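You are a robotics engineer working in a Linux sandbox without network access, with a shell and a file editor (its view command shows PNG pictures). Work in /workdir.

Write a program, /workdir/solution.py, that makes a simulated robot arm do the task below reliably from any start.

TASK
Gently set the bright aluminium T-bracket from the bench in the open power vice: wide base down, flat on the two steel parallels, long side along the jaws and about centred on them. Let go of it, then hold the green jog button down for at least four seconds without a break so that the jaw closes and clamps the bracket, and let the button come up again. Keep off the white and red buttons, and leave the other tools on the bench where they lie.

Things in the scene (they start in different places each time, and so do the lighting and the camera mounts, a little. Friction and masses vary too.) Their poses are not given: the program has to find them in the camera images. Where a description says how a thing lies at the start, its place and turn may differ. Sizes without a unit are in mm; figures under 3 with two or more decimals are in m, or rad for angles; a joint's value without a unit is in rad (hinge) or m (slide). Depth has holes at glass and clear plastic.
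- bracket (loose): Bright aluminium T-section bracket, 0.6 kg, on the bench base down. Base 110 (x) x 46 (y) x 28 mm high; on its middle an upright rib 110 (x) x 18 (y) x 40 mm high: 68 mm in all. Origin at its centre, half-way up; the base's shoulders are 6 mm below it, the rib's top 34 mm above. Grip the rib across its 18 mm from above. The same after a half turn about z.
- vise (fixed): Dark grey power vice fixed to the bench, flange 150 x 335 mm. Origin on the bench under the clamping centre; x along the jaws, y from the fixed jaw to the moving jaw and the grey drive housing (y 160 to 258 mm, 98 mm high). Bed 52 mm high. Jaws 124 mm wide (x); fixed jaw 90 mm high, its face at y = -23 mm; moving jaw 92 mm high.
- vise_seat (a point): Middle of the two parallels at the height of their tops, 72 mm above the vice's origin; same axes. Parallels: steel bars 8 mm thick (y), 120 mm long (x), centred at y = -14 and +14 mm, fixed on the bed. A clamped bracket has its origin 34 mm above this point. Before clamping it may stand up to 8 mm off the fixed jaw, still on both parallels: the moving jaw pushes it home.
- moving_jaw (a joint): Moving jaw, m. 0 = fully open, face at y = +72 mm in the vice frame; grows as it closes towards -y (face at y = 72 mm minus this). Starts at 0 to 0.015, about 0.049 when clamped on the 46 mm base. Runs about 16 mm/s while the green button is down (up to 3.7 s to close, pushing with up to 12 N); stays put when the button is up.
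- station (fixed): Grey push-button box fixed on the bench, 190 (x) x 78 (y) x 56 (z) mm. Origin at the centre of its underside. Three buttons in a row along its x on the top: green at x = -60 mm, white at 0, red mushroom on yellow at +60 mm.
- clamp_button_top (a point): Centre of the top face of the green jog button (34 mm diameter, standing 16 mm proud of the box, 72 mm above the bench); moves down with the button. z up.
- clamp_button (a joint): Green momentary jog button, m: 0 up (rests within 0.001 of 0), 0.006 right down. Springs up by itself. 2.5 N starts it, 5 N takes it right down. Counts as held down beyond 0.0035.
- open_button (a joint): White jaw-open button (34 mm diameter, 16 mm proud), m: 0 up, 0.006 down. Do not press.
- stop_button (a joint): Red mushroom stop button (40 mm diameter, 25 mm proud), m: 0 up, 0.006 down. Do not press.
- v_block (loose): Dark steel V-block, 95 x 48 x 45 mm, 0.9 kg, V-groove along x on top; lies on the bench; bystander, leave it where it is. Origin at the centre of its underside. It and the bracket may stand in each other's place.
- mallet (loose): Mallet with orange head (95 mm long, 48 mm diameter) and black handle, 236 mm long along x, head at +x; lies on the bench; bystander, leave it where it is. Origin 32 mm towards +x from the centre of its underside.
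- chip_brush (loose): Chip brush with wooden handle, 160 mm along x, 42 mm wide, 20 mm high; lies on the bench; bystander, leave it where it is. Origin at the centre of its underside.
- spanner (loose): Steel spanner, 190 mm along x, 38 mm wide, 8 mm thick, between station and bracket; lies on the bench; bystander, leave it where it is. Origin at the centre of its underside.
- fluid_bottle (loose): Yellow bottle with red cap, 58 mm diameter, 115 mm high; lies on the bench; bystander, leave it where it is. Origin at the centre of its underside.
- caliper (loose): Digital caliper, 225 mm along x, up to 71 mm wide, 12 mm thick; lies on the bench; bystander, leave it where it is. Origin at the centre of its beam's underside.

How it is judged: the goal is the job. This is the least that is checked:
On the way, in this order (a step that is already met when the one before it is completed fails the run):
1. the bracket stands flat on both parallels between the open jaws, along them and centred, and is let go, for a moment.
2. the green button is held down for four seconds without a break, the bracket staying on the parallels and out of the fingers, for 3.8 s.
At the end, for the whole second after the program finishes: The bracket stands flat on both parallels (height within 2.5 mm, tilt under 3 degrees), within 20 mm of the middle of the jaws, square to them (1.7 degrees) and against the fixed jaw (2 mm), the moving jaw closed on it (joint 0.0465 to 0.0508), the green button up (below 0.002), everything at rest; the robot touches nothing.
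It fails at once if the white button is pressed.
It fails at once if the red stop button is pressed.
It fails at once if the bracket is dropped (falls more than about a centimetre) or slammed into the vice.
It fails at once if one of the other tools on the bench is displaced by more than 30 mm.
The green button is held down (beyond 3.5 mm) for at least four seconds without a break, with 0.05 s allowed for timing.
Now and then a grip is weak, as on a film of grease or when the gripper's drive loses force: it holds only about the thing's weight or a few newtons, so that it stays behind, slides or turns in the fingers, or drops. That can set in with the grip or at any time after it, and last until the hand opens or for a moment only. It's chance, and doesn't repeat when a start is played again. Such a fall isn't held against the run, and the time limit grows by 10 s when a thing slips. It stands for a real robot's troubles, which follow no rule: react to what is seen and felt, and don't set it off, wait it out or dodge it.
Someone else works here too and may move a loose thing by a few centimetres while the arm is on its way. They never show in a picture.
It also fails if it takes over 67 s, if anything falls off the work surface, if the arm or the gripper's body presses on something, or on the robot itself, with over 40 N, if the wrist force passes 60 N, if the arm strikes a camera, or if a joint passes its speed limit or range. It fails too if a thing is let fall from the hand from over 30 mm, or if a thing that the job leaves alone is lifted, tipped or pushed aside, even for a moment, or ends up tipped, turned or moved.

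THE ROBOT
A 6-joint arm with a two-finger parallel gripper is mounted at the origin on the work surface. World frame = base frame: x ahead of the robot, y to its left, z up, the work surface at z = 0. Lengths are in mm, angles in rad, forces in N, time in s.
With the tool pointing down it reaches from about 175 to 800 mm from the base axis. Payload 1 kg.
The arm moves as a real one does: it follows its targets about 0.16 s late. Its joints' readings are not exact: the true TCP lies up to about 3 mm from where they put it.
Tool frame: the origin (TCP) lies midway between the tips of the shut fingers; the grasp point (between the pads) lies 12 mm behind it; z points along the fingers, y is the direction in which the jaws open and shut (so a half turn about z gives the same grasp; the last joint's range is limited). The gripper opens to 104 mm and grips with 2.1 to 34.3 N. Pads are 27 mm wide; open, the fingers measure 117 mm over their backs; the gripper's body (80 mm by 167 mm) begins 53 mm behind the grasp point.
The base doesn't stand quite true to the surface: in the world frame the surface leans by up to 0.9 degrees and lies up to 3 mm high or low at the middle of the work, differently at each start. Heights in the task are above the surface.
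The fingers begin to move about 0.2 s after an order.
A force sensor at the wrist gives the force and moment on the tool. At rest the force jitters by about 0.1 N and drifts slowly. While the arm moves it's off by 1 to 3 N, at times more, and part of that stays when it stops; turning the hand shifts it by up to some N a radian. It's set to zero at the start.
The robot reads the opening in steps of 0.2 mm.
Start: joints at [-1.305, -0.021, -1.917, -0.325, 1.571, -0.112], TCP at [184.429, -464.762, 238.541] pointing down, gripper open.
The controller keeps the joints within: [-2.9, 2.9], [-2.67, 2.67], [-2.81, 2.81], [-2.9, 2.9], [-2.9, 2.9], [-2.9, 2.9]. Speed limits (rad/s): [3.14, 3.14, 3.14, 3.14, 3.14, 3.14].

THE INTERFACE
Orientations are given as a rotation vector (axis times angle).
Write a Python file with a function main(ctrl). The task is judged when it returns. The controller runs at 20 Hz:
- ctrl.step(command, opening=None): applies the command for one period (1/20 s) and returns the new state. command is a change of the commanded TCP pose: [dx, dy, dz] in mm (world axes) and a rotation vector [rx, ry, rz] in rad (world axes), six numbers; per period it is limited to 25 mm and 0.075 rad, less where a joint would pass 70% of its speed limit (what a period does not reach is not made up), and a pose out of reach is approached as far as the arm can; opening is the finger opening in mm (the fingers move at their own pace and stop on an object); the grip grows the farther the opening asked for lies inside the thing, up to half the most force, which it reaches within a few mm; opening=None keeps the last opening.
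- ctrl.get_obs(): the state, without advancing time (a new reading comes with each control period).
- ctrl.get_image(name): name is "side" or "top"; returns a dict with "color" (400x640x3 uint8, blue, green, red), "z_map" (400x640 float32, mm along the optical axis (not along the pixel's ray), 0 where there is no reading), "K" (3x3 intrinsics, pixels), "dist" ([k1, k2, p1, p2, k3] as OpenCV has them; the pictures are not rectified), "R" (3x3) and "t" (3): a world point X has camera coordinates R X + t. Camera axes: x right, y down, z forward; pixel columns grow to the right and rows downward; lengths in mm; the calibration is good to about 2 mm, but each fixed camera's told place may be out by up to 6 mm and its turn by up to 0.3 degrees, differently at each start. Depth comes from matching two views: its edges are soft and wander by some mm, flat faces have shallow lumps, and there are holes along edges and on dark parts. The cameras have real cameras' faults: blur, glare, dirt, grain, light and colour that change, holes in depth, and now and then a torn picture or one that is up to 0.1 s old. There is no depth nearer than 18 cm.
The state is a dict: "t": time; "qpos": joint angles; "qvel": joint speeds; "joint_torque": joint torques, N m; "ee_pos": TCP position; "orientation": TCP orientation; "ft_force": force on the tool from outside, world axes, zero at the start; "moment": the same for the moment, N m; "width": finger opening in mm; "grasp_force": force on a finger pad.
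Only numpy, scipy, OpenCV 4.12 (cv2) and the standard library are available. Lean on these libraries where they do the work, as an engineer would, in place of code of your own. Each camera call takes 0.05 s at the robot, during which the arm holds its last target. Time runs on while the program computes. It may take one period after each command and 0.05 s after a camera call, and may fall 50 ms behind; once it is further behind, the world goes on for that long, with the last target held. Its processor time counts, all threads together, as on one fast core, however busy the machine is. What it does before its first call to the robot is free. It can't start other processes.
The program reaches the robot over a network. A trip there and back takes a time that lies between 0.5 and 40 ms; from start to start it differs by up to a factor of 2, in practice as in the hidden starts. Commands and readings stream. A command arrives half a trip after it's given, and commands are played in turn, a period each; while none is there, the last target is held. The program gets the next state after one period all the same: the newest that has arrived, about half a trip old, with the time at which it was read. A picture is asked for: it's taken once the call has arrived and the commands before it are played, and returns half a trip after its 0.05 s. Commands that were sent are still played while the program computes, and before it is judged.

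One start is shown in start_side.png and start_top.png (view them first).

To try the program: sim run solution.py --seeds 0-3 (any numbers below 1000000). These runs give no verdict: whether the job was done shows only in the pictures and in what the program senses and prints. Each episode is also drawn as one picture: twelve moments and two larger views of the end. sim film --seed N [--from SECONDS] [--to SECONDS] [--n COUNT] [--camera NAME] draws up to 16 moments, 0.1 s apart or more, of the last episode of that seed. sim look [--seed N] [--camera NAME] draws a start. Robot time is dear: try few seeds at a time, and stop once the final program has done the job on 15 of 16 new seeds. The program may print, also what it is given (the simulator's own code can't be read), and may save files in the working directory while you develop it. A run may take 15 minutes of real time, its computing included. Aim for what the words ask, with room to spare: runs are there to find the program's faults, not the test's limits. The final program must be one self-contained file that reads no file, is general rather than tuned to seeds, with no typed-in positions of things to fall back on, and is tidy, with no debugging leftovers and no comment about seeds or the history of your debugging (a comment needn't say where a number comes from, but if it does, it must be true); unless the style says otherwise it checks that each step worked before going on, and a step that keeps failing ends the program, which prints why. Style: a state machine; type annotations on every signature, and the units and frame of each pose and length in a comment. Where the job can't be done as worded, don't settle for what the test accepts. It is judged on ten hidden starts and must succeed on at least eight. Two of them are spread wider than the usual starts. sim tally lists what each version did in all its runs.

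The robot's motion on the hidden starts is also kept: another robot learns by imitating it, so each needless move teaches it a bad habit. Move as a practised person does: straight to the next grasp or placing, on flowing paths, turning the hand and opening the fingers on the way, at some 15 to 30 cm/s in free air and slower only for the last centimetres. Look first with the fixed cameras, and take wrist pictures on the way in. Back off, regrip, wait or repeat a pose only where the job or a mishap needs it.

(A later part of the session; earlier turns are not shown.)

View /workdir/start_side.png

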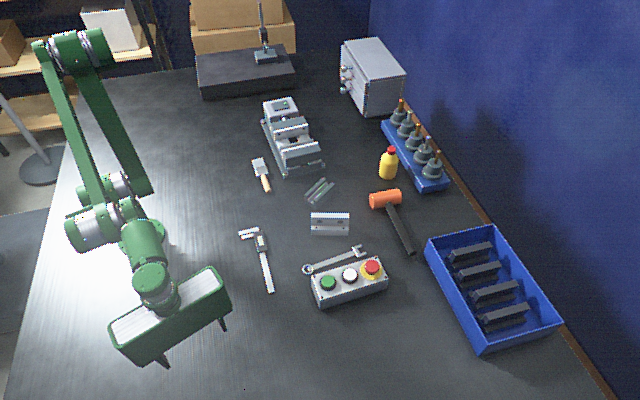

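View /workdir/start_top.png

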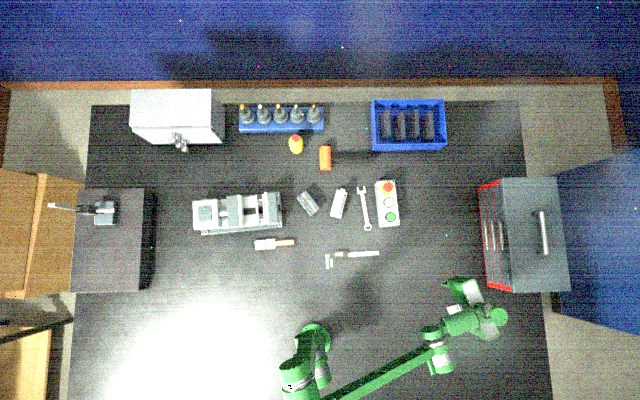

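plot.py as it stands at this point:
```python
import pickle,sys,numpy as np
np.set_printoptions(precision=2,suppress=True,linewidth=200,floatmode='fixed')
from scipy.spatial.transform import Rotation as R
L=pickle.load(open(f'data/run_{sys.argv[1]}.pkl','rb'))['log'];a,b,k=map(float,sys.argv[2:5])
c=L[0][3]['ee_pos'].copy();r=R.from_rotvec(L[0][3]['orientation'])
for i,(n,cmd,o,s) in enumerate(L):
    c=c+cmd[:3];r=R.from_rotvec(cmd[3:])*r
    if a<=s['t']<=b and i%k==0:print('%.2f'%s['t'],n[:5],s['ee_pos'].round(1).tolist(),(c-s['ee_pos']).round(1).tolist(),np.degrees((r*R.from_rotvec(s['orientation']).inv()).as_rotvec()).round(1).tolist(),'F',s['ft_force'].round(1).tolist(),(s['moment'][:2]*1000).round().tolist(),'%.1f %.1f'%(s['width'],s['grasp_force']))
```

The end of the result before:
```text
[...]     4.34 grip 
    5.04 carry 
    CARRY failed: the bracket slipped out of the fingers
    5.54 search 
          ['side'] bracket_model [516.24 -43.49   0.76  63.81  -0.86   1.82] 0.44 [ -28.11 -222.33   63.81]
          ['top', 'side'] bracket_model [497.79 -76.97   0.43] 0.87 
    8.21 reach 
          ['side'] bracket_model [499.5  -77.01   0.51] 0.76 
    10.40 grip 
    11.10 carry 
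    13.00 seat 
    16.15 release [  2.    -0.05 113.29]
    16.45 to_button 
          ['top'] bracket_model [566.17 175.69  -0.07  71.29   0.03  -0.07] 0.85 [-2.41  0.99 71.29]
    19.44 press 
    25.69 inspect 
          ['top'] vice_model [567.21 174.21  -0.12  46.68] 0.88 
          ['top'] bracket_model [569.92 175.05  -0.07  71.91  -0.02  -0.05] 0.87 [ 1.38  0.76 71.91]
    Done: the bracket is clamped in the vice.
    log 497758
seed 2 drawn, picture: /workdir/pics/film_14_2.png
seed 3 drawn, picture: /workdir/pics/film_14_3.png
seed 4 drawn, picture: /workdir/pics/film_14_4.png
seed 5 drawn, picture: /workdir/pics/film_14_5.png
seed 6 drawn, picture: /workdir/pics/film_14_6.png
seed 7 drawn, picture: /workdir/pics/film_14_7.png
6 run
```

```bash
cd /workdir; python3 plot.py 497758 4.2 6.9 1 | tr -d ,; echo; python3 plot.py 516637 2.6 4.9 2 | tr -d ,|cut -c1-60; python3 plot.py 506919 2.5 4 2 | tr -d ,|cut -c1-60; python3 plot.py 512480 7.2 10.9 2 | tr -d ,; python3 plot.py 512480 13.6 17 4 | tr -d ,; sim film --seed 7 --from 4.8 --to 7.2 --n 8
```

View /workdir/pics/film_14_6.png

```text
4.24 reach [501.3 -80.1 59.6] [0.1 3.2 -19.8] [-0.1 0.7 0.1] F [-2.8 0.3 0.0] [28.0 65.0] 51.3 0.0
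4.29 reach [501.2 -79.9 55.2] [0.2 3.1 -17.7] [-0.1 0.6 0.1] F [-3.0 0.7 0.3] [35.0 59.0] 46.6 0.0
4.34 reach [501.1 -79.8 50.9] [0.3 3.0 -14.2] [-0.1 0.6 0.1] F [-2.8 0.5 -0.1] [23.0 64.0] 45.0 0.0
4.39 grip [500.9 -79.7 47.0] [0.5 2.9 -10.3] [-0.1 0.6 0.1] F [-2.8 0.4 0.1] [26.0 62.0] 44.3 0.0
4.44 grip [500.7 -79.6 44.1] [0.7 2.8 -7.3] [-0.1 0.6 0.1] F [-2.2 0.5 -0.4] [23.0 64.0] 44.1 0.0
4.49 grip [500.6 -79.5 42.2] [0.8 2.7 -5.5] [-0.1 0.6 0.1] F [-2.5 0.7 -0.1] [25.0 60.0] 44.1 0.0
4.54 grip [500.7 -79.5 41.3] [0.7 2.7 -4.5] [-0.1 0.6 0.1] F [-3.0 0.5 0.2] [32.0 60.0] 44.1 0.0
4.59 grip [500.8 -79.5 40.8] [0.6 2.7 -4.1] [-0.1 0.6 0.1] F [-2.9 0.7 0.2] [28.0 60.0] 43.6 0.0
4.64 grip [500.8 -79.5 40.6] [0.6 2.7 -3.9] [-0.1 0.6 0.1] F [-3.0 0.7 0.2] [22.0 59.0] 41.0 0.0
4.69 grip [500.9 -79.5 40.5] [0.6 2.7 -3.8] [-0.1 0.6 0.1] F [-2.8 0.6 0.5] [26.0 66.0] 37.3 0.0
4.74 grip [500.9 -79.5 40.4] [0.6 2.7 -3.7] [-0.1 0.6 0.1] F [-2.9 0.8 0.1] [31.0 62.0] 33.4 0.0
4.79 grip [500.8 -79.5 40.4] [0.6 2.7 -3.6] [-0.1 0.6 0.1] F [-3.0 0.6 0.4] [28.0 52.0] 29.6 0.0
4.84 grip [500.8 -79.5 40.3] [0.6 2.7 -3.6] [-0.1 0.6 0.1] F [-2.9 0.7 0.3] [30.0 61.0] 25.6 0.0
4.89 grip [500.8 -79.5 40.3] [0.6 2.6 -3.6] [-0.1 0.6 0.1] F [-2.9 0.7 0.4] [29.0 58.0] 21.5 0.0
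4.94 grip [500.7 -80.4 40.4] [0.7 3.6 -3.7] [0.1 0.6 0.1] F [-4.4 0.5 3.1] [-32.0 272.0] 17.9 17.5
4.99 grip [500.7 -80.4 40.4] [0.7 3.6 -3.6] [0.0 0.6 0.2] F [-3.8 1.0 2.9] [76.0 288.0] 17.9 17.1
5.04 grip [500.7 -80.4 40.4] [0.7 3.6 -3.7] [0.1 0.6 0.2] F [-3.0 -0.1 1.7] [-25.0 144.0] 17.9 17.1
5.09 carry [500.7 -80.4 40.4] [0.7 3.6 -2.7] [0.1 0.6 0.2] F [-3.7 1.0 2.5] [92.0 283.0] 17.9 17.1
5.14 carry [500.7 -80.4 40.4] [0.7 3.5 -0.2] [0.1 0.6 0.2] F [-2.9 0.0 1.4] [18.0 118.0] 17.9 17.2
5.19 carry [500.7 -80.4 40.4] [0.7 3.5 4.0] [0.1 0.6 0.2] F [-2.7 0.3 1.7] [31.0 95.0] 17.9 17.1
5.24 carry [500.3 -80.3 40.4] [1.0 3.3 10.0] [-0.0 0.5 0.2] F [-1.4 0.5 -0.8] [-61.0 -220.0] 17.9 17.2
5.29 carry [498.9 -80.1 40.7] [2.4 3.1 17.3] [0.0 0.2 0.2] F [-2.9 -0.3 -4.0] [-189.0 -47.0] 17.9 17.1
5.34 carry [498.1 -79.8 43.1] [3.0 2.6 24.3] [-0.1 0.1 0.2] F [-2.2 -0.3 -4.0] [-135.0 -62.0] 17.9 17.1
5.39 carry [497.5 -79.8 47.5] [3.5 2.5 31.0] [-0.1 -0.0 0.2] F [-2.2 -0.1 -3.7] [-150.0 -54.0] 17.9 17.2
5.44 carry [497.1 -79.9 53.5] [3.8 2.5 37.8] [-0.1 -0.0 0.2] F [-2.7 0.6 -3.7] [-76.0 -0.0] 17.9 17.1
5.49 carry [496.9 -80.0 61.2] [3.9 2.4 43.7] [-0.2 -0.1 0.2] F [-2.6 0.4 -3.7] [-90.0 7.0] 17.9 17.1
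5.54 carry [497.2 -80.1 71.0] [3.9 3.6 46.1] [-0.2 -0.0 0.1] F [-3.2 0.8 -1.3] [17.0 71.0] 12.6 0.0
5.59 searc [498.5 -80.2 83.4] [1.5 3.3 17.2] [-0.2 0.2 0.1] F [-2.2 0.9 -1.3] [19.0 48.0] 4.4 0.0
5.64 searc [499.6 -80.1 95.9] [-0.6 3.0 -11.9] [-0.1 0.4 0.0] F [-2.8 0.5 0.5] [22.0 96.0] 1.6 0.0
5.69 searc [501.7 -79.5 104.4] [-3.8 2.0 -36.8] [-0.0 0.9 -0.0] F [-2.1 0.6 2.6] [13.0 36.0] 0.5 0.0
5.74 searc [501.8 -79.7 103.1] [-3.9 2.1 -22.3] [0.0 1.0 -0.0] F [-3.1 0.4 2.1] [24.0 70.0] 0.5 0.0
5.79 searc [501.0 -79.3 95.0] [-3.3 1.5 -2.2] [-0.1 1.0 -0.0] F [-2.5 0.2 0.6] [5.0 1.0] 0.5 0.0
5.84 searc [497.6 -78.7 86.7] [0.1 0.8 16.4] [-0.2 0.4 0.0] F [-3.8 0.1 -1.6] [25.0 89.0] 0.5 0.0
5.89 searc [496.5 -78.8 86.3] [1.1 0.8 25.5] [-0.3 0.3 0.0] F [-2.5 0.6 -1.1] [15.0 32.0] 0.5 0.0
5.94 searc [495.7 -78.8 90.6] [1.8 0.7 28.4] [-0.3 0.2 0.0] F [-3.6 0.4 -1.4] [22.0 80.0] 0.9 0.0
5.99 searc [495.7 -79.0 97.8] [1.7 0.9 26.7] [-0.3 0.3 0.0] F [-3.1 0.1 -0.2] [17.0 66.0] 8.4 0.0
6.04 searc [496.2 -79.1 106.1] [1.2 0.9 22.4] [-0.3 0.4 0.0] F [-2.6 1.1 0.0] [31.0 51.0] 20.3 0.0
6.09 searc [496.5 -79.3 113.8] [0.9 1.1 17.1] [-0.3 0.5 0.1] F [-2.9 0.3 0.1] [16.0 66.0] 34.0 0.0
6.14 searc [496.6 -79.4 120.3] [0.8 1.2 11.4] [-0.2 0.5 0.1] F [-3.5 0.5 0.4] [23.0 59.0] 48.0 0.0
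6.47 searc [496.2 -80.4 134.0] [0.8 1.4 -1.9] [-0.2 0.5 0.1] F [-2.9 0.5 0.4] [22.0 63.0] 70.0 0.0
6.52 searc [496.3 -80.5 134.2] [-0.1 -0.6 -1.1] [-0.2 0.5 0.1] F [-2.9 0.6 0.3] [36.0 58.0] 70.0 0.0
6.57 searc [496.2 -80.7 134.5] [-1.5 -3.9 0.5] [-0.2 0.5 0.1] F [-2.9 0.8 0.1] [39.0 53.0] 70.0 0.0
6.62 searc [495.9 -81.4 134.9] [-3.3 -8.1 2.7] [-0.2 0.5 0.1] F [-2.5 0.6 0.7] [43.0 55.0] 70.0 0.0
6.67 searc [495.3 -83.0 135.8] [-5.3 -12.9 5.1] [-0.2 0.5 0.1] F [-2.7 1.0 0.4] [52.0 42.0] 70.0 0.0
6.72 searc [494.2 -85.7 137.4] [-7.5 -17.9 7.6] [-0.2 0.5 0.1] F [-3.0 0.7 -0.1] [50.0 54.0] 70.0 0.0
6.77 searc [492.7 -89.7 139.5] [-9.8 -23.1 10.2] [-0.2 0.5 0.1] F [-2.6 0.6 0.1] [51.0 51.0] 70.0 0.0
6.82 searc [490.5 -95.1 142.3] [-12.0 -28.3 12.9] [-0.2 0.5 0.1] F [-2.5 0.7 0.2] [58.0 39.0] 70.0 0.0
6.87 searc [487.7 -101.8 145.8] [-14.1 -33.0 15.4] [-0.2 0.5 0.1] F [-3.0 1.0 0.1] [59.0 43.0] 70.0 0.0

2.65 reach [395.4 -197.9 175.7] [32.8 40.8 -11.7] [-0.1 0.4 
2.75 reach [411.9 -176.8 170.5] [33.2 40.8 -11.5] [-0.1 0.3 
2.85 reach [428.5 -155.7 165.6] [33.4 40.8 -11.6] [-0.2 0.3 
2.95 reach [445.2 -134.7 160.7] [33.5 40.8 -11.7] [-0.2 0.3 
3.05 reach [461.8 -113.6 155.8] [33.7 40.9 -11.8] [-0.3 0.3 
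3.15 reach [478.5 -92.5 151.0] [31.8 38.3 -11.3] [-0.3 0.3 7
3.25 reach [494.5 -72.1 146.2] [26.4 31.3 -9.7] [-0.4 0.3 4.
3.35 reach [508.0 -54.7 142.1] [19.4 22.0 -7.5] [-0.4 0.3 1.
3.55 reach [524.5 -35.0 137.5] [6.0 3.9 -5.6] [-0.4 0.4 0.1]
3.65 reach [527.5 -33.2 136.6] [7.6 0.3 -13.1] [-0.3 0.5 0.2
3.75 reach [530.9 -33.8 132.7] [10.0 -1.4 -23.6] [-0.3 0.5 0
3.85 reach [535.8 -35.3 123.5] [9.7 -1.6 -33.2] [-0.3 0.5 0.
3.95 reach [541.0 -37.2 108.7] [5.9 -0.0 -32.7] [-0.3 0.5 0.
4.05 reach [544.9 -38.6 92.9] [2.1 1.4 -26.0] [-0.3 0.5 0.4]
4.15 reach [546.9 -39.2 80.3] [0.2 2.1 -21.8] [-0.3 0.5 0.2]
4.25 reach [547.4 -39.4 70.3] [-0.3 2.4 -20.3] [-0.2 0.6 0.1
4.35 reach [547.2 -39.4 61.2] [-0.1 2.5 -19.1] [-0.2 0.5 0.1
4.45 reach [547.0 -39.4 52.5] [0.2 2.6 -13.5] [-0.2 0.5 0.1]
4.55 grip [546.5 -39.4 45.7] [0.6 2.6 -6.6] [-0.3 0.4 0.1] F
4.65 grip [546.5 -39.5 42.9] [0.7 2.6 -3.8] [-0.3 0.4 0.1] F
4.75 grip [546.7 -39.5 42.3] [0.5 2.6 -3.2] [-0.2 0.5 0.1] F
4.85 grip [546.7 -39.5 42.1] [0.5 2.7 -3.0] [-0.2 0.5 0.1] F
2.53 reach [398.7 -226.1 183.9] [34.5 37.7 -10.9] [0.3 0.1 4
2.63 reach [416.9 -205.9 179.3] [34.8 37.7 -10.9] [0.3 0.1 4
2.73 reach [435.1 -185.6 174.8] [35.0 37.7 -10.9] [0.3 0.1 4
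2.83 reach [453.3 -165.5 170.2] [35.2 37.9 -11.0] [0.3 0.1 4
2.93 reach [471.4 -145.5 165.7] [35.4 38.2 -11.1] [0.4 0.1 4
3.03 reach [489.7 -125.4 161.2] [35.6 38.4 -11.2] [0.4 0.1 4
3.13 reach [508.0 -105.1 156.7] [35.7 38.4 -11.2] [0.4 0.1 4
3.23 reach [526.3 -84.8 152.1] [35.3 37.8 -11.2] [0.4 0.2 3.
3.33 reach [544.5 -64.6 147.6] [31.2 33.1 -10.2] [0.4 0.2 1.
3.43 reach [560.9 -45.6 143.5] [24.2 24.6 -8.4] [0.2 0.3 0.8
3.53 reach [573.7 -31.0 140.2] [16.4 15.5 -6.3] [0.2 0.3 0.2
3.89 reach [588.7 -18.1 137.2] [-1.1 6.1 -8.8] [0.4 0.4 0.1]
3.99 reach [589.2 -18.0 136.5] [-5.5 12.2 -19.1] [0.5 0.6 0.
7.22 carry [536.3 158.4 162.7] [-32.9 36.8 -3.5] [0.2 -0.0 -6.7] F [-3.9 -0.8 -7.8] [-3.0 90.0] 17.9 17.1
7.33 carry [518.6 177.7 161.4] [-24.2 26.9 -9.3] [0.0 -0.0 -3.1] F [-4.3 0.7 -6.4] [157.0 152.0] 17.9 17.1
7.42 carry [504.8 191.8 157.1] [-13.8 16.2 -13.8] [0.1 0.0 -1.1] F [-4.2 0.9 -6.4] [101.0 163.0] 17.9 17.1
7.53 seat [496.0 200.3 150.4] [-5.3 7.9 -12.3] [0.1 0.0 -0.3] F [-4.7 -0.5 -8.3] [75.0 215.0] 17.9 17.1
7.62 seat [493.2 204.2 145.3] [-2.5 4.1 -11.5] [0.1 0.3 -0.1] F [-3.6 -0.2 -7.5] [36.0 101.0] 17.9 17.1
7.72 seat [492.7 205.4 140.7] [-2.1 2.9 -11.2] [0.0 0.4 -0.1] F [-3.6 -0.5 -7.0] [2.0 73.0] 17.9 17.1
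7.83 seat [492.7 205.6 136.3] [-2.1 2.7 -11.1] [0.1 0.5 -0.0] F [-3.6 -0.6 -7.2] [7.0 75.0] 17.9 17.1
7.92 seat [492.9 205.3 131.9] [-2.3 3.0 -10.9] [0.2 0.6 -0.1] F [-3.1 -1.1 -7.3] [-81.0 59.0] 17.9 17.1
8.03 seat [492.7 205.9 127.6] [-2.1 2.4 -7.4] [0.1 0.5 -0.1] F [-3.7 -0.6 -7.3] [-8.0 68.0] 17.9 17.1
8.12 seat [492.4 206.1 124.2] [-1.8 1.4 -4.0] [0.1 0.5 -0.1] F [-3.8 -0.7 -7.5] [-19.0 91.0] 17.9 17.1
8.22 seat [492.4 206.3 123.2] [-2.0 -0.4 -3.0] [0.0 0.5 -0.1] F [-3.5 -0.5 -7.3] [-4.0 65.0] 17.9 17.1
8.32 seat [492.3 206.1 122.9] [-1.9 -1.8 -2.7] [-0.0 0.5 -0.2] F [-3.6 -0.6 -6.9] [-2.0 60.0] 17.9 17.1
8.43 seat [491.9 204.9 122.0] [-1.6 -2.2 -1.8] [-0.1 0.4 -0.2] F [-3.8 -0.0 -7.2] [1.0 80.0] 17.9 17.1
8.53 seat [491.8 202.7 121.5] [-1.6 -1.6 -1.3] [0.1 0.4 -0.2] F [-3.8 -0.3 -7.4] [0.0 83.0] 17.9 17.1
8.62 seat [492.0 200.9 121.9] [-1.9 -1.4 -1.7] [0.1 0.4 -0.1] F [-3.6 -0.7 -7.1] [-19.0 68.0] 17.9 17.1
8.72 seat [492.1 199.2 122.4] [-2.0 -1.3 -2.2] [0.0 0.5 -0.1] F [-3.5 -0.6 -7.2] [-6.0 61.0] 17.9 17.1
8.82 seat [492.0 197.6 122.6] [-2.0 -1.3 -2.4] [0.0 0.5 -0.1] F [-3.6 -0.4 -7.3] [-12.0 69.0] 17.9 17.1
8.93 seat [492.0 196.0 122.7] [-2.1 -1.3 -2.6] [0.0 0.5 -0.1] F [-3.8 -0.5 -7.1] [-11.0 77.0] 17.9 17.1
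9.03 seat [491.9 194.4 122.8] [-2.1 -1.3 -2.6] [-0.0 0.5 -0.1] F [-3.3 -0.3 -7.0] [-16.0 69.0] 17.9 17.1
9.12 seat [491.8 192.8 122.9] [-2.1 -1.3 -2.7] [-0.0 0.5 -0.1] F [-3.5 -0.5 -7.3] [-5.0 65.0] 17.9 17.1
9.22 seat [491.7 191.4 122.9] [-2.1 -1.5 -2.7] [-0.1 0.5 -0.1] F [-3.1 -0.7 -7.5] [35.0 -21.0] 17.9 17.1
9.32 seat [491.4 191.2 123.1] [-1.8 -2.9 -2.9] [-0.4 0.5 -0.1] F [-3.0 1.2 -7.6] [397.0 -27.0] 17.9 17.1
9.43 seat [491.3 190.9 123.4] [-1.7 -1.5 -3.7] [-0.6 0.5 -0.1] F [-2.7 3.8 -7.7] [940.0 -95.0] 17.9 17.2
9.53 seat [491.2 190.8 123.6] [-1.7 2.5 -4.9] [-0.7 0.5 -0.1] F [-2.7 5.3 -7.9] [1226.0 -155.0] 17.9 17.2
9.62 seat [491.2 191.0 123.6] [-1.6 4.3 -6.0] [-0.5 0.6 -0.1] F [-3.2 3.2 -6.6] [815.0 43.0] 17.9 17.2
9.72 seat [490.8 191.4 121.9] [-1.3 3.9 -5.5] [-0.1 0.5 -0.1] F [-3.7 1.6 -7.1] [411.0 50.0] 17.9 17.2
9.82 seat [490.8 191.5 119.9] [-1.2 3.8 -4.7] [0.1 0.5 -0.1] F [-3.5 0.1 -7.1] [160.0 77.0] 17.9 17.1
9.93 seat [491.1 191.5 118.6] [-1.6 3.7 -4.6] [0.2 0.5 -0.1] F [-3.8 -0.4 -7.2] [3.0 66.0] 17.9 17.1
10.03 seat [491.6 191.5 117.6] [-2.1 3.7 -4.8] [0.3 0.6 -0.1] F [-3.5 -0.6 -7.1] [0.0 68.0] 17.9 17.1
10.12 seat [492.0 192.2 116.8] [-2.5 3.1 -5.2] [0.2 0.6 -0.1] F [-3.5 -0.4 -7.0] [-1.0 77.0] 17.9 17.1
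10.22 seat [492.3 193.0 116.1] [-2.8 2.3 -5.7] [0.1 0.6 -0.1] F [-3.8 -0.7 -7.0] [-6.0 82.0] 17.9 17.1
10.32 seat [492.8 193.3 115.6] [-3.3 2.0 -6.4] [0.1 0.7 -0.1] F [-4.1 -1.0 -5.1] [-100.0 257.0] 17.9 17.1
10.43 seat [493.5 193.7 115.6] [-4.0 1.5 -7.6] [-0.0 0.9 -0.3] F [-4.6 -1.0 -1.6] [-177.0 549.0] 17.9 17.2
10.53 seat [494.2 193.9 115.5] [-4.7 1.3 -3.2] [-0.1 1.1 -0.1] F [-5.1 -0.9 2.6] [-302.0 647.0] 17.9 17.2
10.62 relea [494.5 194.0 115.5] [-5.0 1.3 -3.1] [-0.1 1.1 -0.0] F [-2.6 -0.7 3.3] [-250.0 226.0] 17.9 17.2
10.72 relea [493.6 193.6 115.5] [-4.1 1.6 -3.2] [-0.1 0.9 -0.3] F [-2.0 -0.3 1.8] [-56.0 -258.0] 17.9 17.2
10.82 relea [491.6 194.0 114.4] [-2.0 1.2 -2.0] [-0.2 0.4 -0.2] F [-3.9 -0.9 -0.5] [-26.0 133.0] 25.9 0.0
13.82 press [467.3 -307.8 84.9] [-1.7 3.1 -7.6] [0.0 0.7 0.0] F [-3.4 -0.4 0.4] [-15.0 100.0] 0.5 0.0
14.02 press [467.5 -306.9 80.3] [-1.9 2.2 -6.7] [-0.0 0.6 -0.1] F [-3.6 -0.8 -0.2] [-4.0 90.0] 0.5 0.0
14.22 press [467.6 -306.5 76.3] [-2.0 1.8 -6.3] [-0.0 0.5 -0.1] F [-3.5 -0.5 0.5] [-10.0 98.0] 0.5 0.0
14.42 press [467.7 -306.5 73.0] [-2.1 1.8 -6.6] [0.1 0.5 0.1] F [-5.5 1.1 2.8] [266.0 448.0] 0.5 1.4
14.62 press [467.6 -306.5 70.0] [-2.1 1.8 -4.6] [0.1 0.5 -0.0] F [-6.1 1.2 4.0] [326.0 577.0] 0.5 2.0
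14.82 press [467.6 -306.5 68.6] [-2.1 1.8 -4.1] [0.1 0.5 -0.1] F [-6.5 1.2 4.8] [339.0 645.0] 0.5 2.3
15.02 press [467.7 -306.5 68.2] [-2.2 1.8 -4.3] [0.1 0.5 -0.1] F [-10.6 4.2 10.8] [889.0 1467.0] 0.5 5.2
15.22 press [467.7 -306.5 68.2] [-2.2 1.8 -4.1] [0.1 0.5 -0.1] F [-11.1 4.5 11.7] [983.0 1625.0] 0.5 5.7
15.42 press [467.7 -306.5 68.2] [-2.2 1.8 -3.9] [0.1 0.5 -0.1] F [-11.3 4.7 11.8] [988.0 1630.0] 0.5 5.7
15.62 press [467.7 -306.5 68.2] [-2.2 1.8 -3.7] [0.1 0.5 -0.1] F [-11.5 4.6 11.7] [986.0 1635.0] 0.5 5.7
15.82 press [467.7 -306.5 68.2] [-2.2 1.8 -3.5] [0.1 0.5 -0.1] F [-11.5 4.9 11.5] [987.0 1631.0] 0.5 5.7
16.02 press [467.7 -306.5 68.2] [-2.2 1.8 -3.3] [0.1 0.5 -0.1] F [-11.0 4.2 11.8] [945.0 1582.0] 0.5 5.7
16.22 press [467.7 -306.5 68.2] [-2.1 1.8 -3.1] [0.1 0.5 -0.1] F [-10.6 4.1 11.9] [899.0 1520.0] 0.5 5.7
16.42 press [467.7 -306.5 68.2] [-2.1 1.8 -2.9] [0.1 0.5 -0.1] F [-10.2 3.9 11.8] [850.0 1452.0] 0.5 5.8
16.62 press [467.7 -306.5 68.2] [-2.1 1.8 -2.8] [0.1 0.5 -0.1] F [-9.4 3.3 10.9] [746.0 1284.0] 0.5 5.4
16.82 press [467.7 -306.5 68.2] [-2.1 1.8 -2.6] [0.1 0.5 -0.1] F [-8.6 2.9 10.2] [653.0 1147.0] 0.5 5.0
picture: /workdir/pics/part_0_7.png
```

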